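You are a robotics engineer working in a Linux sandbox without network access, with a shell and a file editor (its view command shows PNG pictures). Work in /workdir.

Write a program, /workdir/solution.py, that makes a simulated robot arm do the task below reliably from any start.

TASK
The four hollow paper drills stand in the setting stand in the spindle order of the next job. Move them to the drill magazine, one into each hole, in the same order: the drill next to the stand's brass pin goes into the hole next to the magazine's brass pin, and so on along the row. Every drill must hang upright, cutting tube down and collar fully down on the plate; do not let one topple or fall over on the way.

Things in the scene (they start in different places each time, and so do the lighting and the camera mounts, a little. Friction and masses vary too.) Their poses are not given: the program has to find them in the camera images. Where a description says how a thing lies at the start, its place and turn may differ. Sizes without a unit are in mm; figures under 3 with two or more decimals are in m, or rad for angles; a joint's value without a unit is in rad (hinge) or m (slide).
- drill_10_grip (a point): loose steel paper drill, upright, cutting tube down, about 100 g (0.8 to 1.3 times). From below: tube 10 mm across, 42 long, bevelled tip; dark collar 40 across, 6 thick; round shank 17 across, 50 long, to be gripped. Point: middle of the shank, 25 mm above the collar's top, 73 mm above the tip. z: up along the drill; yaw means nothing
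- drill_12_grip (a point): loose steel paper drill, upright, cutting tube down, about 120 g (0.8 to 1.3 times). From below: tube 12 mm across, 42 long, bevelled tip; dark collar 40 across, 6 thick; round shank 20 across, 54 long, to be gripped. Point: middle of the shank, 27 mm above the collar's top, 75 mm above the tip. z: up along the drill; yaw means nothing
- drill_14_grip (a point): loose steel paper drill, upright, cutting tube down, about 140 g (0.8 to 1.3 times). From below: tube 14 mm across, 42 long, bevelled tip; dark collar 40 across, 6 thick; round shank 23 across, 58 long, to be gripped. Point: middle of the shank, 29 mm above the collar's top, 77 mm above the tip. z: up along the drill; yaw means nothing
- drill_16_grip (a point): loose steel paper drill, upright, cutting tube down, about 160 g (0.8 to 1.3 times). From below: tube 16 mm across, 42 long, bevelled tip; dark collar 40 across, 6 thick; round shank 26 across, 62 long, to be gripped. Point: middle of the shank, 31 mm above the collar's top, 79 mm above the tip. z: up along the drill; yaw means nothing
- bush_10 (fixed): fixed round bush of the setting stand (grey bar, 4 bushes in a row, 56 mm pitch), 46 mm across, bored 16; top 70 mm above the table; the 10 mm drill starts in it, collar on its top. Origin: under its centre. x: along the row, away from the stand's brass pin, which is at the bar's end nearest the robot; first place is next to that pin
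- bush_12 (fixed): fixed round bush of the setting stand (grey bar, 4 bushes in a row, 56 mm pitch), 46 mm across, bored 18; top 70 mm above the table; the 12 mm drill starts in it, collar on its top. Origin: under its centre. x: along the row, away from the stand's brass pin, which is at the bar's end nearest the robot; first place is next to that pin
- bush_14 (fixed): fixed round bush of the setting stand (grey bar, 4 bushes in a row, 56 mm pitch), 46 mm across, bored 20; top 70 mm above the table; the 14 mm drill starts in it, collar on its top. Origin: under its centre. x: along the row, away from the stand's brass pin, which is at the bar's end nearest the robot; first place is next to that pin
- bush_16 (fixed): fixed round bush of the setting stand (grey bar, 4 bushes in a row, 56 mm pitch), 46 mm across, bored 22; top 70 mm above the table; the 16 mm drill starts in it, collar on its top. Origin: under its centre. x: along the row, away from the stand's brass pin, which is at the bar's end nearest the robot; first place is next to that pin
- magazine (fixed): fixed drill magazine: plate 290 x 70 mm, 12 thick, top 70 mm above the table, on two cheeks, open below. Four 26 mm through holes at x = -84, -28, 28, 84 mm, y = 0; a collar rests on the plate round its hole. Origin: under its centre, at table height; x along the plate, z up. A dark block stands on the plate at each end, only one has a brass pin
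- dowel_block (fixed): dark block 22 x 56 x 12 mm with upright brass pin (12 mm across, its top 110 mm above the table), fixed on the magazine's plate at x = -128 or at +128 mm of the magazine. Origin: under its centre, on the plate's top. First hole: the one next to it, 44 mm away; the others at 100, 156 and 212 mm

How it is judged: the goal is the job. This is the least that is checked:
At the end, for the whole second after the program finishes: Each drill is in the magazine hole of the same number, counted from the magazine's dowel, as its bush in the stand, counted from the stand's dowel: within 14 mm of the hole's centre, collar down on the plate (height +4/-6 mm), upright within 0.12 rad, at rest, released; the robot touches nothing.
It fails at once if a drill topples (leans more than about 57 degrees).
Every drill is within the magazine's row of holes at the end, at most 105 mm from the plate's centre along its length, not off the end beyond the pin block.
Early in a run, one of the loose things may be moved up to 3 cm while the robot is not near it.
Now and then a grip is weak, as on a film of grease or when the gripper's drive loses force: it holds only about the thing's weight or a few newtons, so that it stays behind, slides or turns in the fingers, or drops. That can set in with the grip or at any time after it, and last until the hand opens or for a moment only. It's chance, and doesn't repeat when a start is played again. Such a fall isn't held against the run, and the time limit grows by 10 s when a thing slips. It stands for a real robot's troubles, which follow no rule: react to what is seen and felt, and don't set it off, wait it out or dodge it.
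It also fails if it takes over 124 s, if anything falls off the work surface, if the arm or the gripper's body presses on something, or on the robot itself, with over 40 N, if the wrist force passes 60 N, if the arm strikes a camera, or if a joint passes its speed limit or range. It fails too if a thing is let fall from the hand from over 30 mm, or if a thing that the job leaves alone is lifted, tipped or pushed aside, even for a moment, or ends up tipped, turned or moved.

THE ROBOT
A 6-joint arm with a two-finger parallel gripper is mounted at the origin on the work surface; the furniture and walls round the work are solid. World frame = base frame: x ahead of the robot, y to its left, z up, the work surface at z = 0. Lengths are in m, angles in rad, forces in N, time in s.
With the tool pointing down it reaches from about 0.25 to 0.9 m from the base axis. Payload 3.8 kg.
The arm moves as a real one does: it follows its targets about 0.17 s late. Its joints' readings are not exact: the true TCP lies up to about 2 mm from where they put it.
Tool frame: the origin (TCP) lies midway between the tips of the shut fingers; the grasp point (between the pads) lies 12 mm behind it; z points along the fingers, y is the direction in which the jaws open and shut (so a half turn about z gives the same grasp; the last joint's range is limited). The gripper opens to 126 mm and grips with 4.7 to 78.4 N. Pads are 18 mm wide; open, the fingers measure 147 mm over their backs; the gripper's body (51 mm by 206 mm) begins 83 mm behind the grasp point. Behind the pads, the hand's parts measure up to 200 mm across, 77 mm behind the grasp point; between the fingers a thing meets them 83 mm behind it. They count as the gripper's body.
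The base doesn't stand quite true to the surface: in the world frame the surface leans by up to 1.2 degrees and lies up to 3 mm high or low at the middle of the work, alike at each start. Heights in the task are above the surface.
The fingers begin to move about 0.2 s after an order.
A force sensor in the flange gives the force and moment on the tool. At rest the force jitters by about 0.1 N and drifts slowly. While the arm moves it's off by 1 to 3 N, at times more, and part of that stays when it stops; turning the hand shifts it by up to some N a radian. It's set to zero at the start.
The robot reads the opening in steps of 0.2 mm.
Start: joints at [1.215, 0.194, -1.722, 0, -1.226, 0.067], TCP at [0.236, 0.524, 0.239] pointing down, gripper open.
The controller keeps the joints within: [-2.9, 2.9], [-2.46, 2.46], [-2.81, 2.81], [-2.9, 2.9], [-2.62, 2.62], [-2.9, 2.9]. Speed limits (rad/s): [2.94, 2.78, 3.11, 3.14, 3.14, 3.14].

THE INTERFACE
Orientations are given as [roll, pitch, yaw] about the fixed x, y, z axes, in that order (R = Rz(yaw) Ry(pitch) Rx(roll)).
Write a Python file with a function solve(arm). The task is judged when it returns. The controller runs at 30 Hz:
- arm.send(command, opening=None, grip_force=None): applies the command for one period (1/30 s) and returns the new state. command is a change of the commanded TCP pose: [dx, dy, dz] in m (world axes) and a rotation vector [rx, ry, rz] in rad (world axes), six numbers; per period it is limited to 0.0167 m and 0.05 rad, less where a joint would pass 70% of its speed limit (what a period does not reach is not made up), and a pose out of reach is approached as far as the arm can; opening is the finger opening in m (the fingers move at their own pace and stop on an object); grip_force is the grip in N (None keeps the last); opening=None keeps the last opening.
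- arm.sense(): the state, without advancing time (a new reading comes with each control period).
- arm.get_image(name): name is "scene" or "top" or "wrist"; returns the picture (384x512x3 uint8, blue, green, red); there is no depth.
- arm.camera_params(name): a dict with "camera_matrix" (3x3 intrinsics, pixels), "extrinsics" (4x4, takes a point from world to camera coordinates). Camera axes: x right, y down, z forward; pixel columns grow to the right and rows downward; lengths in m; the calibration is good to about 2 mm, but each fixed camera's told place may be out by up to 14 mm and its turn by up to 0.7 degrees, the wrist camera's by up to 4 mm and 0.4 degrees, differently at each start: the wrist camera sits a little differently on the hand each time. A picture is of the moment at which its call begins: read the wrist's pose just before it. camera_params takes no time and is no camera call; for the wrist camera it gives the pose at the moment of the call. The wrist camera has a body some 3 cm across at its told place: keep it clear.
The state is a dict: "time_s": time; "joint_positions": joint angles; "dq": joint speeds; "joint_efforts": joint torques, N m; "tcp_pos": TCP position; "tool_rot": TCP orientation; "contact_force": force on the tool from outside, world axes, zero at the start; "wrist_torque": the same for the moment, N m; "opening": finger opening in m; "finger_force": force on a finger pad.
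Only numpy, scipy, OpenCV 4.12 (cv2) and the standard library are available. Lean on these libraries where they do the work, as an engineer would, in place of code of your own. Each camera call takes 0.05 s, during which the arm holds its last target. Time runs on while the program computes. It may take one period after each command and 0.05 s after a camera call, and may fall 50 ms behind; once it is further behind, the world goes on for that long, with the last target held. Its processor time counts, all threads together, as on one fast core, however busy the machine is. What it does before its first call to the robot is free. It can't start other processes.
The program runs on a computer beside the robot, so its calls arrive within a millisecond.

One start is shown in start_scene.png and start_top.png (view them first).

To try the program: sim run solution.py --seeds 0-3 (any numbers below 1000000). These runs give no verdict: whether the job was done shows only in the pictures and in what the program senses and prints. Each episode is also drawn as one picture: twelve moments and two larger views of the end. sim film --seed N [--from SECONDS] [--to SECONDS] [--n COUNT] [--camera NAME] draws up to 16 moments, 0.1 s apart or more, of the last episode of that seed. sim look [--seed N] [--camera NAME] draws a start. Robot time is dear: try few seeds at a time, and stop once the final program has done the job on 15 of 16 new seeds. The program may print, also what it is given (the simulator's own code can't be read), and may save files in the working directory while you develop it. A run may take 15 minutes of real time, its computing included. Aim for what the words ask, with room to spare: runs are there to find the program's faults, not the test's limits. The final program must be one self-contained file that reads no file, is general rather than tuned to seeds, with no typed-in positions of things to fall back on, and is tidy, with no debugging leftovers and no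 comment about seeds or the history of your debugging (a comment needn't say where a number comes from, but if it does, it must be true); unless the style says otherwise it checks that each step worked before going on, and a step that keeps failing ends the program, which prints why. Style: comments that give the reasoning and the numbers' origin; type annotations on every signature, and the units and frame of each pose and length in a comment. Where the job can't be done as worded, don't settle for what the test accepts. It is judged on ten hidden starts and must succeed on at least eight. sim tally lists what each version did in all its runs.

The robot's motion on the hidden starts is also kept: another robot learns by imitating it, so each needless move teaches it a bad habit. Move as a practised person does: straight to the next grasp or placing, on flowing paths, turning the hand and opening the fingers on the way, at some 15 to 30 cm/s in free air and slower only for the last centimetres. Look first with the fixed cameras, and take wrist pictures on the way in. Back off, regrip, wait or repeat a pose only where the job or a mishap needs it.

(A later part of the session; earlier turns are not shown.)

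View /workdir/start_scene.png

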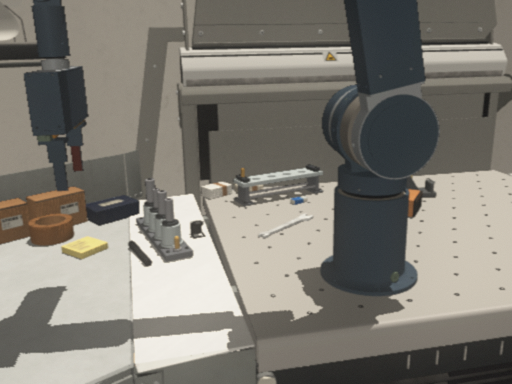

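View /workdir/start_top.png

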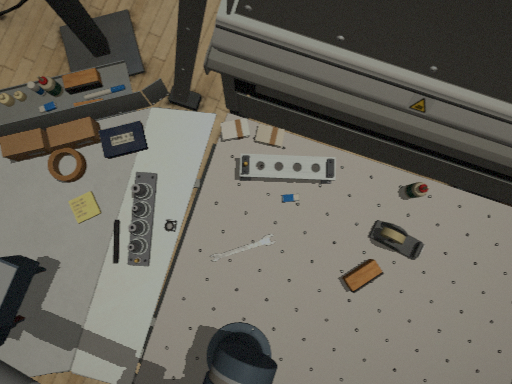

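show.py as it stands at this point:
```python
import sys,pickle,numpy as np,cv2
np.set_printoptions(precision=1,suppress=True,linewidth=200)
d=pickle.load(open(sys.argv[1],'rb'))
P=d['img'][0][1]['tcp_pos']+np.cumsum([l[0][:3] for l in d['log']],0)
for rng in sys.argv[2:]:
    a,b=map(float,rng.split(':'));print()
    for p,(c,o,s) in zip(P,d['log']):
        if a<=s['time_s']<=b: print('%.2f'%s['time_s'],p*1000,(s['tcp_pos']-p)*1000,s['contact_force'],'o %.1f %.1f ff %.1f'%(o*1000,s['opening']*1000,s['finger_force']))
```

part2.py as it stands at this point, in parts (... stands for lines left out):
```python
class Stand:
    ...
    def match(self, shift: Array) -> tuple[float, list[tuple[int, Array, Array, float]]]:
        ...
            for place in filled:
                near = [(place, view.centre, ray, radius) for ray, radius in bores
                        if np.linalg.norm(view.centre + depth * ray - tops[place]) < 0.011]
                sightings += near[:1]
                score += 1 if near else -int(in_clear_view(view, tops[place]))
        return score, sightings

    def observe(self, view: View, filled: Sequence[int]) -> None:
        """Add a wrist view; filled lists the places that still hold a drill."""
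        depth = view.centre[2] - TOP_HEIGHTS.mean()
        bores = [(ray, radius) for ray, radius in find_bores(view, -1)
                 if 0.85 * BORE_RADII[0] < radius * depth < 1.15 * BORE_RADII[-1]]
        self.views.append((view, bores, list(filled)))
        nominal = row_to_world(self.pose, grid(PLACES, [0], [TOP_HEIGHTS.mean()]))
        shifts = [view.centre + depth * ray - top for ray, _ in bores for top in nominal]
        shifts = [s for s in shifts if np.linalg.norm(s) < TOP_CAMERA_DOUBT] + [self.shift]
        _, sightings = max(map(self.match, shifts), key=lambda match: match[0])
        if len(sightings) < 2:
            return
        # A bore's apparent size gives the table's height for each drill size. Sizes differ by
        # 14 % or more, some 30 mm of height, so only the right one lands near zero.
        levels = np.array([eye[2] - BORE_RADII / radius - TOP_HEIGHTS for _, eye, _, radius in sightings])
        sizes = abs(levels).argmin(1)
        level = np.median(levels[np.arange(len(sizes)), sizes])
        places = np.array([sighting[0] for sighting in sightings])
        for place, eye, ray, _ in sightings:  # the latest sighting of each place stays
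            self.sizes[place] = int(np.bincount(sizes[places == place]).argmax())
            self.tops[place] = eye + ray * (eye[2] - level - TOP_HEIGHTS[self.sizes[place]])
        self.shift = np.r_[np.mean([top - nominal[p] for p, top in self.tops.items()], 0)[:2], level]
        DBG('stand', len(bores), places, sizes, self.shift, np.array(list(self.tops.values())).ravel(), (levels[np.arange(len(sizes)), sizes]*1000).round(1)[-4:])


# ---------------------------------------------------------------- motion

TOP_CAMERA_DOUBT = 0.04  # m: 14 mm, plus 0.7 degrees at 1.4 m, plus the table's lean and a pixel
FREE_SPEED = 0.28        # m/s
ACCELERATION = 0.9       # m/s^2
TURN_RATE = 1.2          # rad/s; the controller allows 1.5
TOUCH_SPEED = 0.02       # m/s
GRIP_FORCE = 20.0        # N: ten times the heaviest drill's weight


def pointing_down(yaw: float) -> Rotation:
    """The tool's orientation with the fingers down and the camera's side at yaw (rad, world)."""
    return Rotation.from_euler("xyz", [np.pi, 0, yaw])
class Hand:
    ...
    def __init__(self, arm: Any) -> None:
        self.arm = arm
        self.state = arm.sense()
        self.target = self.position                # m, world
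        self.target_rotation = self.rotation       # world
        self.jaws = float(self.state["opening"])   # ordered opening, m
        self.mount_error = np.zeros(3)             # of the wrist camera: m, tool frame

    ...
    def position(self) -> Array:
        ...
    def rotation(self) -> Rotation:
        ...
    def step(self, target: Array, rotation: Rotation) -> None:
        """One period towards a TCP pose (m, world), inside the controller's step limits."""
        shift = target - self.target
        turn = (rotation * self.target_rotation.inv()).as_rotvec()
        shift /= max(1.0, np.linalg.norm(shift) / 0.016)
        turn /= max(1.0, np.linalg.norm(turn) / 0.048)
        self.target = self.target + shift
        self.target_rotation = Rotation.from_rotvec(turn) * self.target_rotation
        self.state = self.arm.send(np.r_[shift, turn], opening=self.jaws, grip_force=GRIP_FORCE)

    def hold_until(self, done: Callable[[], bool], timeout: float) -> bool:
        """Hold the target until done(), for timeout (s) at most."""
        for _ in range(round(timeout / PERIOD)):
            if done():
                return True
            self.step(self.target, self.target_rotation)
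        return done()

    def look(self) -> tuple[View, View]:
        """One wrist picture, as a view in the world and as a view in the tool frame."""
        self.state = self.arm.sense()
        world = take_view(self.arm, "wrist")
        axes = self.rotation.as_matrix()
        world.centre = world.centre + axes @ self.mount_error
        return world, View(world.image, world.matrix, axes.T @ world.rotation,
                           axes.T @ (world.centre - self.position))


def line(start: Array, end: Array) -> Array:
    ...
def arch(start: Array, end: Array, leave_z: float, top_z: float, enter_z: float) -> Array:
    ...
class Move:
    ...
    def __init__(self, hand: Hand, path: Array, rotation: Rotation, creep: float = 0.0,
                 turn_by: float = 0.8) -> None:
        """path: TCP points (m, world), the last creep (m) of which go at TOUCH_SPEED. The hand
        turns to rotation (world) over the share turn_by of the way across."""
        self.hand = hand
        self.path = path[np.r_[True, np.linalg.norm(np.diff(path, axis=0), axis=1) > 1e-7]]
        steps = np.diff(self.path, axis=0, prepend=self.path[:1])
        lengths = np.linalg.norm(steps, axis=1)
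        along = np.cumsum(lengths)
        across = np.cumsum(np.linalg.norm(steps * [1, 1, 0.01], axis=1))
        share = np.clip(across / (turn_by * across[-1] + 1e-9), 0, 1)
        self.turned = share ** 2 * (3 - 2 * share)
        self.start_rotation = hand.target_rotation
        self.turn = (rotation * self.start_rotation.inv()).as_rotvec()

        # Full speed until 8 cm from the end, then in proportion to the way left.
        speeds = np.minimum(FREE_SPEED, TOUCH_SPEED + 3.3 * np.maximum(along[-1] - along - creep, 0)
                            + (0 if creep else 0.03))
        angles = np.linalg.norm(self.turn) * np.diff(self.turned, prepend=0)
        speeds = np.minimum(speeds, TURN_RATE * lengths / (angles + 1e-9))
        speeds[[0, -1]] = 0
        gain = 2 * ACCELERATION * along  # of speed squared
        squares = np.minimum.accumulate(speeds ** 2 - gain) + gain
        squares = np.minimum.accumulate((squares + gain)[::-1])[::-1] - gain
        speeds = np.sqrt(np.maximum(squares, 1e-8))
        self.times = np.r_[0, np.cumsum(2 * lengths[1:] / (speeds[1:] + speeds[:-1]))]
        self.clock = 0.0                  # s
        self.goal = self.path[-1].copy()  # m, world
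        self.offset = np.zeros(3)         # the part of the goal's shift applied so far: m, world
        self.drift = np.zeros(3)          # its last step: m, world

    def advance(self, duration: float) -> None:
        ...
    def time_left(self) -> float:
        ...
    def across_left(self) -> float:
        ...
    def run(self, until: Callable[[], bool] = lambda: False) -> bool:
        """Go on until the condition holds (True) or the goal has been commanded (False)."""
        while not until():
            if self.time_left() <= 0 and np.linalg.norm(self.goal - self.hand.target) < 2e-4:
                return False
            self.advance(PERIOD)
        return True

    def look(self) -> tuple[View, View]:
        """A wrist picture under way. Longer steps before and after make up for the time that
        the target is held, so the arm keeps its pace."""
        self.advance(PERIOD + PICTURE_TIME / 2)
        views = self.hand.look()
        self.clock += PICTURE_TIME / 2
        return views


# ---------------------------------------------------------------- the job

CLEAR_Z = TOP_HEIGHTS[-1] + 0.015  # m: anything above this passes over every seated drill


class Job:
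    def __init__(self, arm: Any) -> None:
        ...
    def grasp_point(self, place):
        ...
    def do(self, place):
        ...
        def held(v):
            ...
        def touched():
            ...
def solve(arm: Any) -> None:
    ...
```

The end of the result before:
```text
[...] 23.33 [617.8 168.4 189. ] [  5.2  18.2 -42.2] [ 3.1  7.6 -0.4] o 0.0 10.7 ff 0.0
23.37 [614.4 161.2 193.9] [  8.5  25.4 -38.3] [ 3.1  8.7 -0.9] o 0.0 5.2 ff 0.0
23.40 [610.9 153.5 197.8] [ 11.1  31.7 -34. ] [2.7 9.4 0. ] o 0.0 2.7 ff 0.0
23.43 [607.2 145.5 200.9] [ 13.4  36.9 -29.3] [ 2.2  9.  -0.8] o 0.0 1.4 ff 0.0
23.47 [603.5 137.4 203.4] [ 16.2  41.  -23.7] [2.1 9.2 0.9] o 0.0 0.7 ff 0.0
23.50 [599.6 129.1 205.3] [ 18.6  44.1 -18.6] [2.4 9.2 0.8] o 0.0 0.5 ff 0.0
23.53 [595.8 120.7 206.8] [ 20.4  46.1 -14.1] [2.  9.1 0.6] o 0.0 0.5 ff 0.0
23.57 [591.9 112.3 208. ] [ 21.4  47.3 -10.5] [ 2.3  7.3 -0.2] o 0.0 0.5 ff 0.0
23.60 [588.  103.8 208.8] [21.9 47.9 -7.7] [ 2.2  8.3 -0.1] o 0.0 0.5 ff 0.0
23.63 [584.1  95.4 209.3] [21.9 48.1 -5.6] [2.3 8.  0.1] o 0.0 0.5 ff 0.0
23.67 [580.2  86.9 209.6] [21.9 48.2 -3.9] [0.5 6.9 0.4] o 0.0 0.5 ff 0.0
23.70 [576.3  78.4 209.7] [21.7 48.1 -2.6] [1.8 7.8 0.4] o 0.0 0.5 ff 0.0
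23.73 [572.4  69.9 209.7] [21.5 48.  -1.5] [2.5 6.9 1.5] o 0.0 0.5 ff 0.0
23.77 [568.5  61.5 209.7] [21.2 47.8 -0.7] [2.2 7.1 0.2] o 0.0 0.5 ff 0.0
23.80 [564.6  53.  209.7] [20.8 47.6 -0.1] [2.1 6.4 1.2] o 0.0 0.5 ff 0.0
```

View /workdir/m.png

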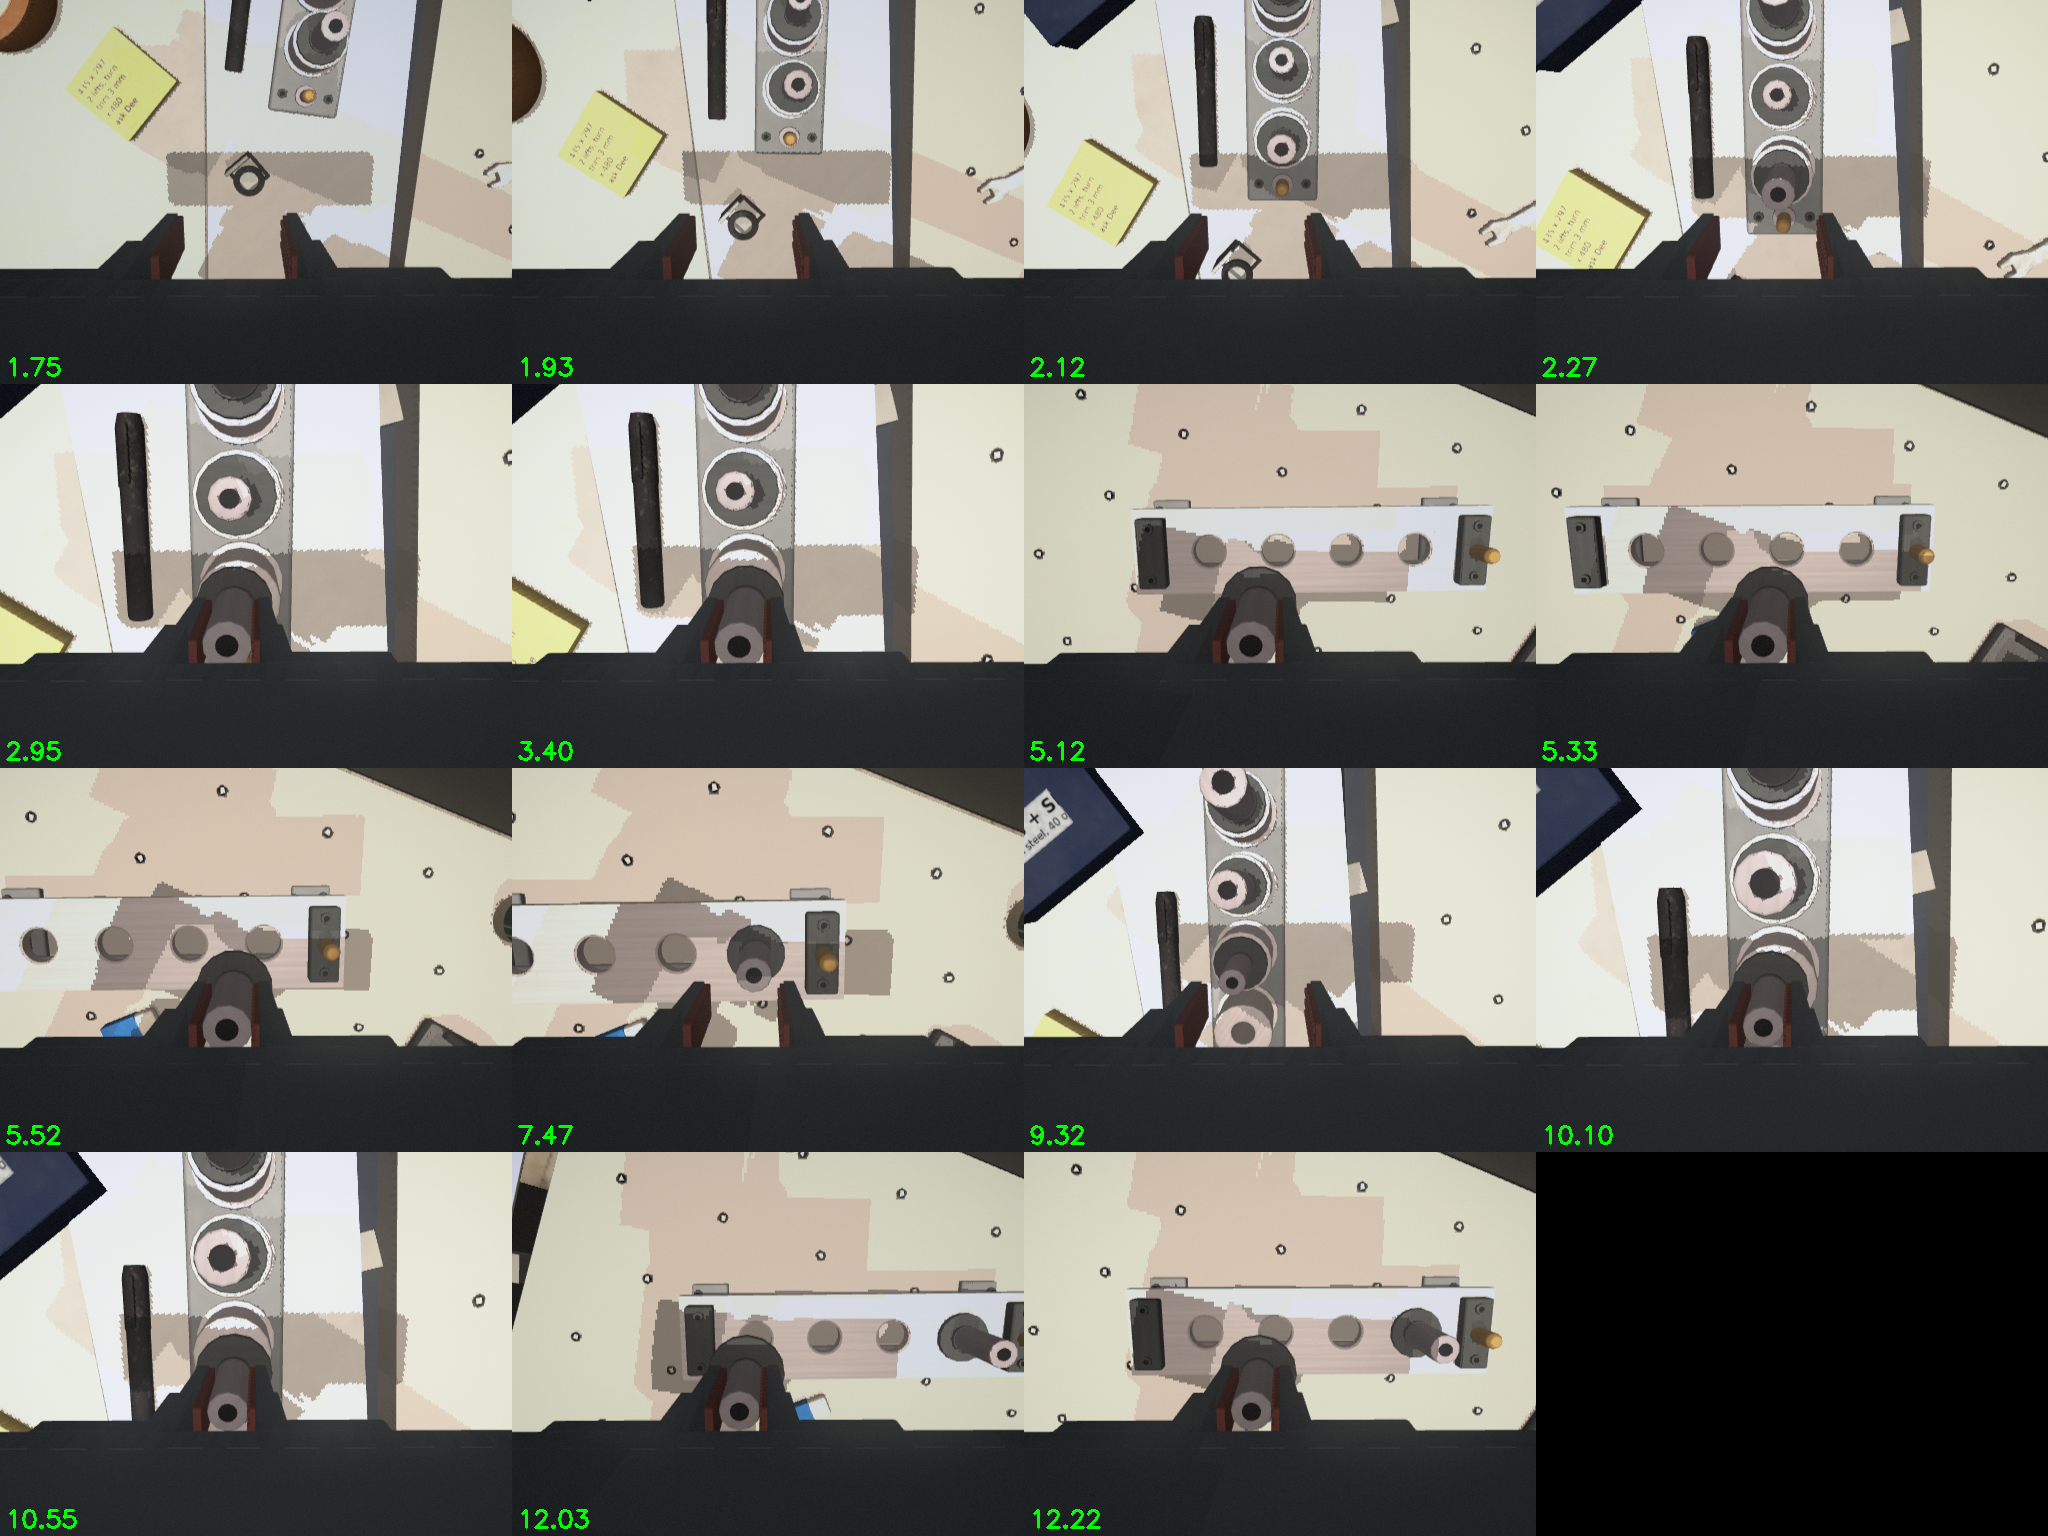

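```bash
cd /workdir; python3 - <<'E'
import pickle,numpy as np
np.set_printoptions(precision=3,suppress=True,linewidth=200)
d=pickle.load(open('data/r_374258.pkl','rb'));last=0
for c,o,s in d['log']:
    if abs(s['finger_force']-last)>.5: print(round(s['time_s'],2),round(s['finger_force'],2),s['opening'],s['tcp_pos'])
    last=s['finger_force']
for c,o,s in d['log']:
    if 22.8<s['time_s']<23.4 or 12.2<s['time_s']<13: print('%.2f'%s['time_s'],c[:3]*30,s['dq'],s['tool_rot'],s['joint_efforts'][:3].round(1))
E
python3 show.py data/r_374258.pkl 18.7:20.3; python3 -c "import matplotlib"
```

```text
2.95 20.13 0.019608 [0.472 0.256 0.094]
6.87 0.0 0.022116 [ 0.489 -0.285  0.09 ]
10.1 20.0 0.016416 [0.523 0.234 0.092]
11.9 16.95 0.016644000000000003 [ 0.5   -0.079  0.205]
11.93 15.05 0.016644000000000003 [ 0.498 -0.088  0.205]
13.82 0.0 0.019152000000000002 [ 0.488 -0.229  0.086]
16.72 0.96 0.025308 [0.575 0.211 0.095]
16.75 20.0 0.022572000000000002 [0.575 0.211 0.095]
20.1 0.0 0.02508 [ 0.487 -0.173  0.093]
22.77 18.03 0.025536000000000003 [0.627 0.188 0.097]
22.85 20.0 0.025536000000000003 [0.627 0.188 0.097]
22.98 8.76 0.025764000000000002 [0.627 0.188 0.097]
23.02 5.68 0.025764000000000002 [0.627 0.188 0.097]
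23.05 5.11 0.025764000000000002 [0.627 0.188 0.097]
23.3 0.0 0.021660000000000002 [0.622 0.186 0.138]
12.22 [-0.029 -0.382 -0.29 ] [-0.5    0.198  0.095  0.     0.122 -0.525] [3.141 0.002 0.007] [-29.8  20.8  32.9]
12.30 [-0.02  -0.26  -0.403] [-0.486  0.275  0.064 -0.001  0.212 -0.434] [ 3.14  -0.001  0.008] [-7.5  7.1 28.9]
12.33 [-0.005 -0.065 -0.241] [-0.424  0.273  0.042  0.001  0.225 -0.395] [ 3.14  -0.     0.006] [-6.7 11.1 26.6]
12.37 [-0.001 -0.016 -0.218] [-0.373  0.291  0.002 -0.001  0.313 -0.35 ] [ 3.14  -0.001  0.005] [-6.1 17.9 23.7]
12.40 [ 0.     0.    -0.329] [-0.314  0.311  0.001  0.001  0.363 -0.285] [ 3.14  -0.002  0.004] [-0.8 13.2 15. ]
12.48 [ 0.     0.    -0.272] [-0.145  0.305 -0.079  0.001  0.387 -0.135] [ 3.138 -0.007  0.002] [  1.8 -15.8   4.3]
12.52 [ 0.     0.    -0.133] [-0.091  0.268 -0.107 -0.001  0.33  -0.093] [ 3.138 -0.006  0.002] [ -1.7 -17.8   6.4]
12.55 [ 0.     0.    -0.119] [-0.057  0.24  -0.129 -0.001  0.335 -0.067] [ 3.139 -0.005  0.003] [ -5.7 -13.9   8.6]
12.58 [ 0.     0.    -0.107] [-0.028  0.217 -0.133  0.001  0.327 -0.047] [ 3.139 -0.004  0.003] [ -9.3 -12.6  11. ]
12.62 [ 0.     0.    -0.096] [-0.013  0.198 -0.127  0.     0.302 -0.031] [ 3.139 -0.003  0.004] [-12.1 -12.3  13. ]
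12.65 [ 0.     0.    -0.086] [-0.008  0.183 -0.119 -0.001  0.29  -0.034] [ 3.139 -0.003  0.004] [-15.7 -10.   13.5]
12.68 [ 0.     0.    -0.077] [-0.007  0.168 -0.105  0.     0.274 -0.027] [ 3.139 -0.003  0.005] [-17.6  -9.   13.7]
12.72 [ 0.     0.    -0.069] [-0.014  0.158 -0.094 -0.001  0.25  -0.019] [ 3.139 -0.003  0.006] [-18.2  -9.1  13.7]
12.75 [ 0.     0.    -0.062] [-0.017  0.147 -0.081 -0.     0.223 -0.014] [ 3.139 -0.003  0.006] [-18.1  -9.5  13.5]
12.78 [ 0.     0.    -0.055] [-0.02   0.134 -0.069 -0.     0.196 -0.011] [ 3.139 -0.002  0.006] [-17.7 -10.1  13.2]
12.82 [ 0.     0.    -0.049] [-0.022  0.122 -0.06  -0.     0.176 -0.01 ] [ 3.14  -0.002  0.005] [-17.2 -10.6  12.9]
12.85 [ 0.     0.    -0.045] [-0.022  0.111 -0.052  0.     0.16  -0.007] [ 3.14  -0.002  0.005] [-16.7 -10.9  12.5]
12.88 [ 0.    0.   -0.04] [-0.02   0.101 -0.045  0.001  0.142 -0.006] [ 3.14  -0.002  0.004] [-16.3 -11.   12.2]
12.92 [ 0.     0.    -0.036] [-0.019  0.089 -0.039  0.001  0.128 -0.005] [ 3.14  -0.002  0.004] [-16.1 -10.9  11.9]
12.95 [ 0.     0.    -0.032] [-0.017  0.08  -0.037 -0.001  0.114 -0.005] [ 3.14  -0.002  0.003] [-15.9 -10.7  11.7]
12.98 [ 0.     0.    -0.029] [-0.014  0.071 -0.031 -0.001  0.101 -0.004] [ 3.14  -0.002  0.003] [-15.8 -10.4  11.6]
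22.85 [0.    0.    0.021] [ 0.002  0.001 -0.     0.     0.002  0.002] [-3.14  -0.002 -0.424] [ 15.4 -18.8  11.3]
22.88 [0.    0.    0.039] [ 0.002 -0.001  0.     0.001  0.001 -0.   ] [-3.14  -0.002 -0.424] [ 15.5 -19.7  11.3]
22.92 [0.    0.    0.075] [ 0.002 -0.001 -0.     0.001 -0.002  0.   ] [-3.14  -0.002 -0.424] [ 15.6 -23.5  11.9]
22.95 [0.    0.    0.105] [ 0.001  0.    -0.    -0.001  0.001  0.   ] [-3.14  -0.002 -0.424] [ 15.7 -32.2  13.4]
22.98 [0.    0.    0.135] [ 0.     0.    -0.001 -0.     0.    -0.   ] [-3.14  -0.002 -0.424] [ 15.6 -47.3  16.2]
23.02 [0.    0.    0.165] [-0.    -0.    -0.    -0.002  0.001  0.001] [-3.14  -0.002 -0.424] [ 15.6 -69.5  20.6]
23.05 [0.    0.    0.195] [ 0.001 -0.01  -0.     0.002 -0.084  0.001] [-3.141 -0.002 -0.424] [ 15.6 -93.9  26.9]
23.08 [0.    0.    0.225] [ 0.    -0.051 -0.    -0.    -0.22  -0.   ] [ 3.139  0.002 -0.424] [  15.6 -108.8   35.4]
23.12 [0.    0.    0.255] [ 0.001 -0.103  0.025 -0.001 -0.285  0.001] [ 3.135  0.006 -0.424] [  15.6 -116.2   42.1]
23.15 [0.    0.    0.278] [ 0.    -0.16   0.07   0.003 -0.314  0.002] [ 3.132  0.009 -0.424] [  15.7 -118.2   45.9]
23.18 [-0.002 -0.004  0.28 ] [ 0.001 -0.21   0.121  0.    -0.347 -0.001] [ 3.131  0.01  -0.424] [  15.6 -111.5   45.2]
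23.22 [-0.048 -0.103  0.466] [-0.    -0.243  0.163 -0.    -0.374 -0.   ] [ 3.132  0.009 -0.424] [  15.4 -102.3   42.6]
23.30 [-0.113 -0.247  0.396] [-0.001 -0.309  0.195  0.    -0.412 -0.004] [ 3.134  0.007 -0.424] [  1.9 -79.1  31.1]
23.33 [-0.093 -0.202  0.192] [-0.001 -0.302  0.155  0.    -0.352  0.001] [ 3.137  0.004 -0.424] [-14.2 -85.2  23.6]
23.37 [-0.1   -0.217  0.146] [-0.021 -0.326  0.095  0.    -0.354 -0.142] [ 3.139  0.002 -0.421] [-32.8 -98.8  18.2]

18.72 [ 487.3 -172.2  163.9] [10.1 34.5 34. ] [-0.1  5.9 -1. ] o 0.0 22.6 ff 20.0
18.75 [ 487.1 -173.4  156.4] [ 9.1 28.2 37.9] [-0.2  5.4  0.8] o 0.0 22.6 ff 20.0
18.78 [ 487.  -173.5  145. ] [ 8.2 21.6 44.5] [-0.2  4.9 -1.2] o 0.0 22.6 ff 20.0
18.87 [ 487.  -173.5  135.5] [ 5.8  9.7 37. ] [ 1.1  4.4 -1. ] o 0.0 22.6 ff 20.0
18.90 [ 487.  -173.5  130.9] [ 4.3  7.3 34.3] [-0.4  3.9 -1.4] o 0.0 22.6 ff 20.0
18.93 [ 487.  -173.5  126.7] [ 3.1  5.8 31.6] [ 0.2  5.5 -1.5] o 0.0 22.6 ff 20.0
18.97 [ 487.  -173.5  123. ] [ 2.5  4.9 29. ] [ 0.4  5.1 -1.6] o 0.0 22.6 ff 20.0
19.00 [ 487.  -173.5  119.7] [ 2.1  4.5 26.5] [ 0.2  5.5 -1.3] o 0.0 22.6 ff 20.0
19.03 [ 487.  -173.5  116.7] [ 1.9  4.2 24.2] [ 0.1  5.6 -1.7] o 0.0 22.6 ff 20.0
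19.07 [ 487.  -173.5  114. ] [ 1.9  4.1 22.1] [ 0.1  6.3 -1.9] o 0.0 22.6 ff 20.0
19.10 [ 487.  -173.5  111.6] [ 2.   4.  20.1] [ 0.9  5.9 -2.2] o 0.0 22.6 ff 20.0
19.13 [ 487.  -173.5  109.5] [ 2.1  3.7 18.2] [ 0.3  6.6 -2.2] o 0.0 22.6 ff 20.0
19.17 [ 487.  -173.5  107.6] [ 2.   3.5 16.4] [ 1.2  6.1 -1.9] o 0.0 22.6 ff 20.0
19.20 [ 487.  -173.5  105.8] [ 1.9  3.2 14.8] [ 0.4  5.5 -2. ] o 0.0 22.6 ff 20.0
19.23 [ 487.  -173.5  104.3] [ 1.7  2.8 13.3] [ 0.2  6.7 -1.9] o 0.0 22.6 ff 20.0
19.27 [ 487.  -173.5  102.9] [ 1.5  2.5 11.9] [ 0.6  5.5 -2.1] o 0.0 22.6 ff 20.0
19.30 [ 487.  -173.5  101.7] [ 1.3  2.2 10.6] [ 1.2  5.6 -2. ] o 0.0 22.6 ff 20.0
19.33 [ 487.  -173.5  100.6] [1.1 1.8 9.6] [ 0.4  5.4 -1.5] o 0.0 22.6 ff 20.0
19.37 [ 487.  -173.5   99.6] [1.  1.6 8.6] [ 0.2  5.5 -0.9] o 0.0 22.6 ff 20.0
19.40 [ 487.  -173.5   98.7] [0.9 1.3 7.8] [ 0.2  6.  -1.1] o 0.0 22.6 ff 20.0
19.43 [ 487.  -173.5   97.9] [0.8 1.1 7.1] [ 0.6  6.1 -1.6] o 0.0 22.6 ff 20.0
19.47 [ 487.  -173.5   97.2] [0.7 0.9 6.5] [ 0.5  6.1 -1.2] o 0.0 22.6 ff 20.0
19.50 [ 487.  -173.5   96.5] [0.7 0.7 6. ] [ 0.6  6.2 -1.1] o 0.0 22.6 ff 20.0
19.53 [ 487.  -173.5   95.8] [0.6 0.6 5.5] [ 0.5  6.4 -1.1] o 0.0 22.6 ff 20.0
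19.57 [ 487.  -173.5   95.2] [0.6 0.5 5.3] [ 0.4  6.7 -1.4] o 0.0 22.6 ff 20.0
19.60 [ 487.  -173.5   94.5] [0.5 0.4 5.1] [ 0.3  6.4 -1.4] o 0.0 22.6 ff 20.0
19.63 [ 487.  -173.5   93.8] [0.6 0.4 4.9] [ 0.5  6.3 -1.1] o 0.0 22.6 ff 20.0
19.67 [ 487.  -173.5   93.2] [0.5 0.4 4.8] [ 0.6  6.3 -1. ] o 0.0 22.6 ff 20.0
19.70 [ 487.  -173.5   92.5] [0.5 0.3 4.8] [ 0.5  5.6 -1.3] o 0.0 22.6 ff 20.0
19.73 [ 487.  -173.5   91.8] [0.5 0.3 4.7] [ 0.1  6.1 -1.3] o 0.0 22.6 ff 20.0
19.77 [ 487.  -173.5   91.2] [0.5 0.3 4.7] [-0.1  6.6 -1.1] o 0.0 22.6 ff 20.0
19.80 [ 487.  -173.5   90.5] [0.5 0.3 4.7] [-0.1  6.4 -1.4] o 0.0 22.6 ff 20.0
19.83 [ 487.  -173.5   89.8] [0.5 0.3 4.6] [0.  6.1 0. ] o 0.0 22.6 ff 20.0
19.87 [ 487.  -173.5   89.2] [0.8 0.2 5. ] [-2.1  4.5 20.6] o 0.0 22.6 ff 20.0
19.90 [ 487.  -173.5   94.2] [ 0.9  0.1 -0.2] [-4.9  5.4 32.4] o 35.0 22.6 ff 20.0
19.93 [ 487.  -173.5   94.2] [ 0.9  0.  -0.3] [-5.4  7.7 38.3] o 35.0 22.6 ff 20.0
19.97 [ 487.  -173.5   94.2] [ 0.9  0.  -0.3] [-5.1  8.  37.4] o 35.0 22.6 ff 20.0
20.00 [ 487.  -173.5   94.2] [ 0.9  0.  -0.3] [-5.   7.9 37.1] o 35.0 22.6 ff 20.0
20.03 [ 487.  -173.5   94.2] [ 0.9 -0.  -0.3] [-4.8  7.7 37.2] o 35.0 22.6 ff 20.0
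20.07 [ 487.  -173.5   94.2] [ 0.9  0.  -0.3] [-4.9  7.8 37.3] o 35.0 22.6 ff 20.0
20.10 [ 487.  -173.5   94.2] [ 0.1  0.3 -1.1] [-2.8  7.4 -3.2] o 35.0 25.1 ff 0.0
20.13 [ 487.  -173.5   94.2] [ 0.6  0.2 -0.7] [2.1 6.3 2.3] o 35.0 29.6 ff 0.0
20.17 [ 487.  -173.5   94.9] [ 0.2  0.3 -1.7] [-0.9  7.1 -0.9] o 35.0 32.4 ff 0.0
20.20 [ 487.  -173.5   96.2] [ 0.5  0.2 -2.8] [1.5 5.8 1.9] o 35.0 33.7 ff 0.0
20.23 [ 487.  -173.5   98.7] [ 0.2  0.3 -5.5] [-0.2  6.5 -0.1] o 35.0 34.4 ff 0.0
20.27 [ 487.  -173.5  102.2] [ 0.4  0.2 -8.9] [1.3 6.  1. ] o 35.0 34.7 ff 0.0
20.30 [ 487.  -173.5  106.7] [  0.2   0.3 -13.4] [ 0.9  5.6 -0.2] o 35.0 34.9 ff 0.0
Traceback (most recent call last):
  File "<string>", line 1, in <module>
    import matplotlib
ModuleNotFoundError: No module named 'matplotlib'
```

```bash
cd /workdir; python3 - <<'E'
s=open('part2.py').read()
s=s[:s.index('# ---------------------------------------------------------------- the job')]
s=s.replace('''ACCELERATION = 0.9       # m/s^2
''','''ACCELERATION = 0.6       # m/s^2, along the path and in bends; harder stops leave the arm 4 mm short
''').replace("TOUCH_SPEED = 0.02       # m/s","TOUCH_SPEED = 0.01       # m/s; the arm is stiff: touching down at twice this gave nearly 40 N")
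s=s.replace("""        self.mount_error = np""","""        self.grip_force = GRIP_FORCE               # N
        self.mount_error = np""").replace("grip_force=GRIP_FORCE)","grip_force=self.grip_force)")
a=s.index("        # Full speed until");b=s.index("        angles = ")
s=s[:a]+'''        # Ease out of the start, where the joints break loose one after the other, and into the end.
        speeds = np.minimum(0.025 + 6 * along, 0.04 + 4 * (along[-1] - along - creep))
        speeds = np.where(along[-1] - along < creep, TOUCH_SPEED, np.minimum(speeds, FREE_SPEED))
        bends = np.linalg.norm(np.diff(steps[1:] / lengths[1:, None], axis=0), axis=1)  # rad
        radii = (lengths[1:-1] + lengths[2:]) / 2 / (bends + 1e-9)
        speeds[1:-1] = np.minimum(speeds[1:-1], np.sqrt(ACCELERATION * radii))
'''+s[b:]
open('part2.py','w').write(s)
E
cat > part3.py <<'E'
# ---------------------------------------------------------------- the job

CLEAR_Z = TOP_HEIGHTS[-1] + 0.017  # m: fingertips above this pass over every seated drill
TOUCH_FORCE = 4.0   # N, above the 3 N by which motion upsets the sensor
ATTEMPTS = 5


@dataclass
class Held:
    """A drill in the hand."""
    size: int     # index into SHANK_WIDTHS
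    top: Array    # middle of the shank's top: m, tool frame
    axis: Array   # unit vector from there towards the tip, tool frame

    def seat(self) -> Array:
        """Middle of the collar's underside (m, tool frame)."""
        return self.top + (SHANK_LENGTHS[self.size] + COLLAR_THICK) * self.axis


def find_top(view: View, size: int, near: Array, down: float) -> Optional[Array]:
    """The shank's top (m, the view's frame) of an upright drill of known size within 12 mm
    sideways and 30 mm in height of near. Its depth comes from the bore's size, good to 2 mm."""
    tops = [view.centre + ray * BORE_RADII[size] / radius for ray, radius in find_bores(view, down)]
    tops = [top for top in tops if np.linalg.norm((top - near) / [0.012, 0.012, 0.03]) < 1]
    return min(tops, key=lambda top: np.linalg.norm(top - near), default=None)


class Job:
    """The four transfers, and what is known of the scene."""

    def __init__(self, arm: Any) -> None:
        self.hand = Hand(arm)
        self.first_view = take_view(arm, "top")
        stand, self.rough_magazine = find_fixtures(self.first_view)  # row poses
        self.fine_magazine: Optional[Array] = None                   # from the wrist camera
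        self.stand = Stand(stand)
        self.hand.mount_error = find_mount_error(self.hand.look()[1], self.hand.jaws)
        # The hole farthest from the stand is filled first, so no drill passes over another.
        holes = row_to_world(self.rough_magazine, grid(PLACES, [0], [0]))
        self.to_do = np.argsort(-np.linalg.norm(holes - stand[:3], axis=1)).tolist()
        # The jaws lie across the stand's row and along the magazine's, so the hand hardly turns.
        self.pick_rotation = pointing_down(stand[3])
        yaw = self.rough_magazine[3] + np.pi / 2
        self.place_rotation = pointing_down(yaw if np.cos(yaw - stand[3]) > 0 else yaw + np.pi)

    def magazine(self) -> Array:
        """The magazine's row pose. Until the wrist camera has seen it, the top camera is taken
        to be as wrong about it as about the stand."""
        if self.fine_magazine is not None:
            return self.fine_magazine
        return self.rough_magazine + np.r_[self.stand.shift[:2], 0, 0]

    def hole(self, place: int) -> Array:
        """A hole's centre on the plate's top (m, world)."""
        return row_to_world(self.magazine(), np.array([PLACES[place], 0, SEAT_Z]))

    def grasp_pose(self, place: int) -> Array:
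        """The TCP (m, world) that puts the grasp point on the middle of a shank in the stand."""
        if place not in self.stand.tops:
            return row_to_world(self.stand.pose, np.array([PLACES[place], 0, 0.092])) + self.stand.shift
        return self.stand.tops[place] - (SHANK_LENGTHS[self.stand.sizes[place]] / 2 + GRASP_BEHIND_TCP) * UP

    def grip_is_weak(self) -> bool:
        """Whether the pads press less than ordered; a sound grip keeps within 1 % of that."""
        return self.hand.state["finger_force"] < 0.93 * GRIP_FORCE

    def has_lost(self, held: Held) -> bool:
        """Whether the fingers have shut past the shank."""
        return self.hand.state["opening"] < SHANK_WIDTHS[held.size] - 0.004

    def release(self, size: int) -> None:
        """Open by 6 mm a side, which leaves the fingers' backs 10 mm from the next shank."""
        hand = self.hand
        hand.jaws, hand.grip_force = SHANK_WIDTHS[size] + 0.012, GRIP_FORCE
        if not hand.hold_until(lambda: hand.state["opening"] > hand.jaws - 0.007, 1.5):
            raise JobFailed("the fingers do not open")

    def reach_for(self, place: int) -> Optional[Move]:
        """Head for a drill in the stand, aiming by wrist pictures. Returns the move with the
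        descent still to go, or None, stopped above the stand, if the drill is not seen."""
        hand, stand = self.hand, self.stand
        # From higher up and with more pictures while only the top camera's word is to be had.
        top_z, distances = (0.195, [0.05]) if place in stand.tops else (0.23, [0.11, 0.06, 0.02])
        move = Move(hand, arch(hand.target, self.grasp_pose(place), CLEAR_Z, top_z, CLEAR_Z),
                    self.pick_rotation)
        move.run(lambda: hand.position[2] > CLEAR_Z)
        hand.jaws = SHANK_WIDTHS[-1] + 0.02
        seen = False
        for distance in distances:
            move.run(lambda: move.across_left() < distance)
            seen |= place in stand.observe(move.look()[0], self.to_do)
            move.goal = self.grasp_pose(place)
        if not seen:
            DBG('not seen')
            move.run(lambda: hand.target[2] < CLEAR_Z + 0.01)
            hand.settle()
            if place not in stand.observe(hand.look()[0], self.to_do):
                return None
            goal = self.grasp_pose(place)
            move = Move(hand, arch(hand.target, goal, CLEAR_Z, hand.target[2], CLEAR_Z - 0.01), self.pick_rotation)
        return move

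    def close_on(self, move: Move, size: int) -> bool:
        """Finish a move onto a shank and grip it. The fingers start 0.2 s after their order, by
        when the arm has arrived. Returns whether they hold a shank of that size."""
        hand = self.hand
        move.run(lambda: move.time_left() < 0.07)
        hand.jaws = 0.0
        move.run()
        hand.hold_until(lambda: not self.grip_is_weak(), 0.7)
        DBG('grip', hand.state['opening'], SHANK_WIDTHS[size], hand.state['finger_force'], hand.position - move.goal)
        return abs(hand.state["opening"] - SHANK_WIDTHS[size]) < 0.002

    def watch(self, held: Held, view: View) -> float:
        """Update how a drill hangs from a tool-frame view; returns how far (m) it has slid."""
        top = find_top(view, held.size, held.top + 0.01 * UP, 1)
        DBG('held', top, held.top)
        if top is None or top[2] - held.top[2] < 0.004:
            return 0.0
        slide, held.top = top[2] - held.top[2], top
        return slide

    def seat_pose(self, held: Held, seat: Array, rotation: Rotation) -> Array:
        """The TCP (m, world) to aim for so as to put the collar on seat (m, world): 5 mm too
        low, which covers the error of the heights, since the touch ends the move."""
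        return seat - rotation.apply(held.seat()) - 0.005 * UP

    def lower_to_touch(self, move: Move) -> bool:
        """Finish a move down, stopping if the drill meets something. Returns whether it did."""
        hand, forces = self.hand, []

        def touched() -> bool:
            forces.append(hand.state["contact_force"][2])
            return forces[-1] - np.median(forces[-15:]) > TOUCH_FORCE

        if not (move.run(touched) or hand.hold_until(touched, 0.15)):
            return False
        hand.step(np.r_[hand.target[:2], hand.position[2]], hand.target_rotation)
        return True

    def take_from_stand(self, place: int) -> Optional[tuple[Held, Move]]:
        """Grip a drill and draw it out of its bush. Returns it with the move to its hole under
        way, or None if it is not in its bush."""
        hand = self.hand
        move = self.reach_for(place)
        for _ in range(ATTEMPTS):
            if move is None:
                return None
            size, top = self.stand.sizes[place], self.stand.tops[place]
            if self.close_on(move, size) and not self.grip_is_weak():
                start = hand.target
                held = Held(size, np.array([0, 0, hand.position[2] - top[2]]), UP)
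                # Straight until the tip is 10 mm out, over the magazine's pin with 35 mm to spare,
                # and straight again from 18 mm above the plate.
                out = start[2] + TUBE_LENGTH
                move = Move(hand, arch(start, self.seat_pose(held, self.hole(place), self.place_rotation),
                                       out + 0.010, out + 0.075, out + 0.018),
                            self.place_rotation, creep=0.006)
                if not move.run(lambda: self.grip_is_weak() or hand.target[2] > out - 0.015) or not self.grip_is_weak():
                    view = move.look()[1]
                    seen = find_top(view, size, held.top, 1)
                    DBG('lift', hand.position[2]-start[2], seen, held.top)
                    if seen is not None:
                        held.top = view.on_plane(view.project(seen[None]), held.top[2])[0]
                        DBG('   ', held.top)
                    if held.top[0] < 0.004 and not self.grip_is_weak():
                        move.run(lambda: self.grip_is_weak() or hand.target[2] > out + 0.015)
                        if not self.grip_is_weak():
                            return held, move
                print("weak grip: putting the drill back to grip it anew")
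                self.lower_to_touch(Move(hand, line(hand.target, start), self.pick_rotation))
            self.release(size)
            seen = find_top(hand.look()[0], size, top, -1)
            DBG('regrip', seen, top)
            if seen is None:
                return None
            move = Move(hand, line(hand.target, self.grasp_pose(place) + (seen - top) * [1, 1, 0]), self.pick_rotation)
        raise JobFailed(f"no firm grip on drill {place + 1} in {ATTEMPTS} tries")

    def aim(self, held: Held, views: tuple[View, View]) -> None:
        """Update the held drill and the magazine from one wrist picture."""
        self.watch(held, views[1])
        collar = self.hand.position + self.hand.rotation.apply(held.seat())
        doubt = 0.021 if self.fine_magazine is None else 0.003
        pose = refine_magazine(views[0], self.magazine(), self.to_do, collar, doubt)
        if pose is not None:
            self.fine_magazine = pose

    def deliver(self, place: int, held: Held, move: Move) -> bool:
        """Carry a drill to its hole, seat it and let go. Returns whether it is seen seated."""
        hand = self.hand

        def dropped() -> bool:
            if self.grip_is_weak():
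                if hand.grip_force < 70: DBG('WEAK', hand.state['finger_force'], hand.position)
                hand.grip_force = 78.0
            return self.has_lost(held)

        first = self.fine_magazine is None
        for distance in (0.12, 0.05) if first else (0.05,):
            move.run(lambda: dropped() or move.across_left() < distance)
            if dropped():
                return False
            if first:
                self.aim(held, move.look())
            else:
                self.watch(held, move.look()[1])
            move.goal = self.seat_pose(held, self.hole(place), self.place_rotation)
        # The thickest tube has 5 mm of play: it goes in only once the arm is within 3 mm.
        move.run(lambda: hand.target[2] < move.goal[2] + TUBE_LENGTH + 0.011)
        t=hand.state['time_s']; e=move.across_left()
        hand.hold_until(lambda: move.across_left() < 0.003, 1.0)
        DBG('gate', e, hand.state['time_s']-t)
        r = self.lower_to_touch(move)
        DBG('touch', r, hand.position - move.goal)
        self.release(held.size)
        wanted = self.hole(place) + (TOP_HEIGHTS[held.size] - SEAT_Z) * UP
        top = find_top(hand.look()[0], held.size, wanted, -1)
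        DBG('seated', None if top is None else top - wanted)
        return top is not None and top[2] - wanted[2] < 0.006


def solve(arm: Any) -> None:
    job = Job(arm)
    for place in list(job.to_do):
        if not job.deliver(place, *job.take_from_stand(place)):
            DBG('LOST'); job.hand.settle(); job.hand.look(); job.hand.hold_until(lambda: False, 1); job.hand.look()
            job.release(3)
        job.to_do.remove(place)
    h = job.hand
    Move(h, line(h.target, np.r_[h.target[:2], CLEAR_Z]), h.target_rotation).run()
    h.settle()
E
python3 - <<'E'
s=open('/workdir/part2.py').read()
s=s.replace('''    def look(self) -> tuple[View, View]:
        """One wrist''','''    def settle(self) -> None:
        """Let the arm come to rest on its target."""
        self.hold_until(lambda: np.abs(self.state["dq"]).max() < 0.02, 0.6)

    def look(self) -> tuple[View, View]:
        """One wrist''')
s=s.replace("filled: Sequence[int]) -> None:","filled: Sequence[int]) -> list[int]:").replace('''still hold a drill."""''','''still hold a drill. Returns the
        places whose drill this view shows."""''').replace("""< 2:
            return
""","""< 2:
            return []
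""")
s=s.replace(""".round(1)[-4:])
""",""".round(1)[-4:])
        return [place for place, eye, _, _ in sightings if eye is view.centre]
""").replace("np.array(list(self.tops.values())).ravel(), ","")
open('/workdir/part2.py','w').write(s)
E
cat >> dbg.py <<'E'
        last=0
        for c,o,s in _REC['log']:
            f=s['finger_force']
            if o==0 and last>1 and abs(f-last)>.5 and not 19.5<f<20.5: print('  ff %.2f %.1f->%.1f op %.1f z %.3f'%(s['time_s'],last,f,s['opening']*1e3,s['tcp_pos'][2]))
            last=f
E
cat part1.py part2.py part3.py dbg.py > dev.py; sim run dev.py --seeds 5-6
```

```text
seed 5: ran (32.53 s, 0.05 s of it while the program computed)
  peaks (forces smoothed over 0.04 s; joint_speed as a share of its limit): {'wrist_N': 16.16, 'joint_speed': 0.33}
  printed:
    0.05 stand 0.8672264 0.40491706 [ 0.5401 -0.1685  0.      1.6106]
    0.05 magazine 0.94231015 0.39512357 [0.0838 0.7364 0.     2.1593]
    0.15 mount [-0.0035 -0.0011 -0.0021] 0.8929
    2.32 stand 2 [0 0 1] [2 2 1] [ 0.0009 -0.0002 -0.0042] [-3.3 -4.2 -7.7]
    2.53 stand 2 [0 0 1 0 1] [2 2 1 2 1] [ 0.0008  0.0007 -0.0042] [-4.2 -7.7 -1.6 -7.2]
    3.40 grip 0.0226 0.023 20.0002 [0.0011 0.0001 0.002 ]
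    3.88 lift 0.0097 None [ 0.     0.    -0.039]
    5.50 held None [ 0.     0.    -0.039]
    5.50 mag [ 0.5459 -0.1622 -0.0023  1.5961] 0.6341 82
    5.78 held None [ 0.     0.    -0.039]
    5.78 mag [ 0.5473 -0.1625 -0.0019  1.5969] 0.5949 79
    6.02 gate 0.0066 0.0667
    7.15 touch True [0.0004 0.0005 0.0023]
    7.47 seated [ 0.0007  0.0004 -0.0002]
    9.82 stand 2 [0 0 1 0 1 2 3] [2 2 1 2 1 3 0] [ 0.0017  0.0011 -0.0042] [-1.6 -7.2 -4.2 -7.7]
    9.82 not seen
    10.27 stand 2 [0 0 1 0 1 2 3 1 2] [2 2 1 2 1 3 0 1 3] [ 0.0013  0.0014 -0.0042] [-4.2 -7.7 -2.1 -3.8]
    11.47 grip 0.0196 0.02 20.127 [0.0006 0.0009 0.0016]
    11.95 lift 0.0093 [ 0.0003 -0.0002 -0.0408] [ 0.      0.     -0.0374]
    11.95     [-0.0012 -0.0005 -0.0374]
    13.57 held [ 0.0015 -0.0002 -0.0421] [-0.0012 -0.0005 -0.0374]
    13.87 gate 0.0061 0.1
    15.13 touch False [0.0003 0.0007 0.0013]
    15.45 seated [0.0025 0.     0.0004]
    17.60 stand 1 [0 0 1 0 1 2 3 1 2 3] [2 2 1 2 1 3 0 1 3 0] [ 0.0013  0.0016 -0.0042] [-7.7 -2.1 -3.8 -7.6]
    17.60 not seen
    18.02 stand 2 [0 0 1 0 1 2 3 1 2 3 2 3] [2 2 1 2 1 3 0 1 3 0 3 0] [ 0.001   0.0018 -0.0042] [-3.8 -7.6 -2.6 -9.8]
    19.18 grip 0.0255 0.026 19.9998 [0.0006 0.0008 0.0016]
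    19.67 lift 0.0086 None [ 0.      0.     -0.0414]
    21.08 held None [ 0.      0.     -0.0414]
    21.38 gate 0.0061 0.1
    22.45 touch True [0.0006 0.0005 0.0029]
    22.77 seated None
    22.77 LOST
    25.82 stand 1 [0 0 1 0 1 2 3 1 2 3 2 3 3] [2 2 1 2 1 3 0 1 3 0 3 0 0] [ 0.0012  0.0021 -0.0042] [-7.6 -2.6 -9.8 -6. ]
    26.88 grip 0.0164 0.017 20.0005 [0.0006 0.0008 0.0018]
    27.37 lift 0.0078 [-0.0012 -0.0003 -0.036 ] [ 0.      0.     -0.0352]
    27.37     [-0.0015 -0.0003 -0.0352]
    28.65 held [-0.0006 -0.0003 -0.0362] [-0.0015 -0.0003 -0.0352]
    28.95 gate 0.007 0.1333
    29.88 touch True [0.0008 0.0002 0.0046]
    30.20 seated [ 0.002  -0.0002  0.0014]
    data/r_708669.pkl
      ff 5.73 20.0->12.7 op 22.6 z 0.198
      ff 5.82 12.7->10.0 op 22.8 z 0.188
seed 6: ran (36.75 s, 0.05 s of it while the program computed)
  peaks (forces smoothed over 0.04 s; joint_speed as a share of its limit): {'wrist_N': 6.13, 'joint_speed': 0.34}
  printed:
    0.05 stand 0.8858314 0.5196851 [-0.2554  0.6274  0.      3.1964]
    0.10 magazine 0.9716131 0.5289511 [0.6439 0.5082 0.     4.9267]
    0.15 mount [-0.0002 -0.0014  0.0025] 0.8571
    2.00 stand 5 [3 2] [1 2] [ 0.0039  0.0045 -0.0019] [-4.4  0.6]
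    2.18 stand 5 [3 2 3 2 1] [1 2 1 2 0] [ 0.0033  0.0054 -0.0005] [ 0.6 -3.9 -0.5  1.8]
    2.37 stand 2 [3 2 3 2 1 3 2] [1 2 1 2 0 1 2] [ 0.0033  0.0058 -0.0005] [-0.5  1.8 -0.6  2.3]
    3.23 grip 0.0196 0.02 20.1282 [0.0011 0.0004 0.002 ]
    3.72 lift 0.0098 [-0.0004 -0.0003 -0.0394] [ 0.     0.    -0.037]
    3.72     [-0.0016 -0.0005 -0.037 ]
    5.90 held [ 0.0006 -0.0003 -0.04  ] [-0.0016 -0.0005 -0.037 ]
    5.90 mag [ 0.526  -0.2642 -0.0027  4.7984] 0.6835 79
    6.18 held [ 0.0006 -0.0003 -0.0402] [-0.0016 -0.0005 -0.037 ]
    6.18 mag [ 0.5268 -0.2645 -0.0021  4.8037] 0.7895 76
    6.42 gate 0.0039 0.0334
    7.62 touch True [0.0003 0.0005 0.0018]
    7.93 seated [ 0.0022 -0.     -0.0003]
    11.02 stand 0 [3 2 3 2 1 3 2] [1 2 1 2 0 1 2] [ 0.0033  0.0058 -0.0005] [-0.5  1.8 -0.6  2.3]
    11.02 not seen
    11.47 stand 1 [3 2 3 2 1 3 2 2] [1 2 1 2 0 1 2 2] [0.0037 0.0055 0.0001] [ 1.8 -0.6  2.3  0.9]
    12.63 grip 0.0226 0.023 20.001 [0.0007 0.0009 0.0016]
    13.12 lift 0.0104 [ 0.0009 -0.0002 -0.043 ] [ 0.      0.     -0.0394]
    13.12     [-0.0008 -0.0005 -0.0394]
    15.43 held [ 0.0015 -0.0003 -0.0432] [-0.0008 -0.0005 -0.0394]
    15.70 gate 0.004 0.0333
    16.90 touch True [0.0003 0.0007 0.0017]
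    17.22 seated [0.0025 0.0001 0.0004]
    20.20 stand 1 [3 2 3 2 1 3 2 2 1] [1 2 1 2 0 1 2 2 0] [0.0043 0.0053 0.0006] [-0.6  2.3  0.9  0.6]
    21.23 grip 0.0164 0.017 20.0008 [0.0006 0.0013 0.0019]
    21.72 lift 0.0105 [ 0.0012 -0.0003 -0.0396] [ 0.      0.     -0.0351]
    21.72     [-0.0009 -0.0006 -0.0351]
    23.97 held [ 0.0017 -0.0003 -0.0398] [-0.0009 -0.0006 -0.0351]
    24.30 gate 0.0051 0.1333
    25.57 touch True [0.0003 0.0007 0.0015]
    25.88 seated [0.0024 0.0002 0.0001]
    28.57 stand 1 [3 2 3 2 1 3 2 2 1] [1 2 1 2 0 1 2 2 0] [0.0043 0.0053 0.0006] [-0.6  2.3  0.9  0.6]
    28.75 stand 1 [3 2 3 2 1 3 2 2 1] [1 2 1 2 0 1 2 2 0] [0.0043 0.0053 0.0006] [-0.6  2.3  0.9  0.6]
    28.93 stand 1 [3 2 3 2 1 3 2 2 1 0] [1 2 1 2 0 1 2 2 0 3] [0.004  0.0051 0.0006] [2.3 0.9 0.6 4.9]
    29.80 grip 0.0255 0.026 20.0019 [-0.      0.0017  0.0021]
    30.28 lift 0.0105 [ 0.0026 -0.0003 -0.0468] [ 0.      0.     -0.0409]
    30.28     [-0.0003 -0.0007 -0.0409]
    32.43 held [ 0.0027 -0.0003 -0.0464] [-0.0003 -0.0007 -0.0409]
    32.80 gate 0.007 0.1667
    34.10 touch False [0.0002 0.0008 0.0012]
    34.42 seated [ 0.0036 -0.0002  0.0021]
    data/r_205029.pkl
seed 5 drawn, picture: /workdir/pics/film_7_5.png
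seed 6 drawn, picture: /workdir/pics/film_7_6.png
2 run
```

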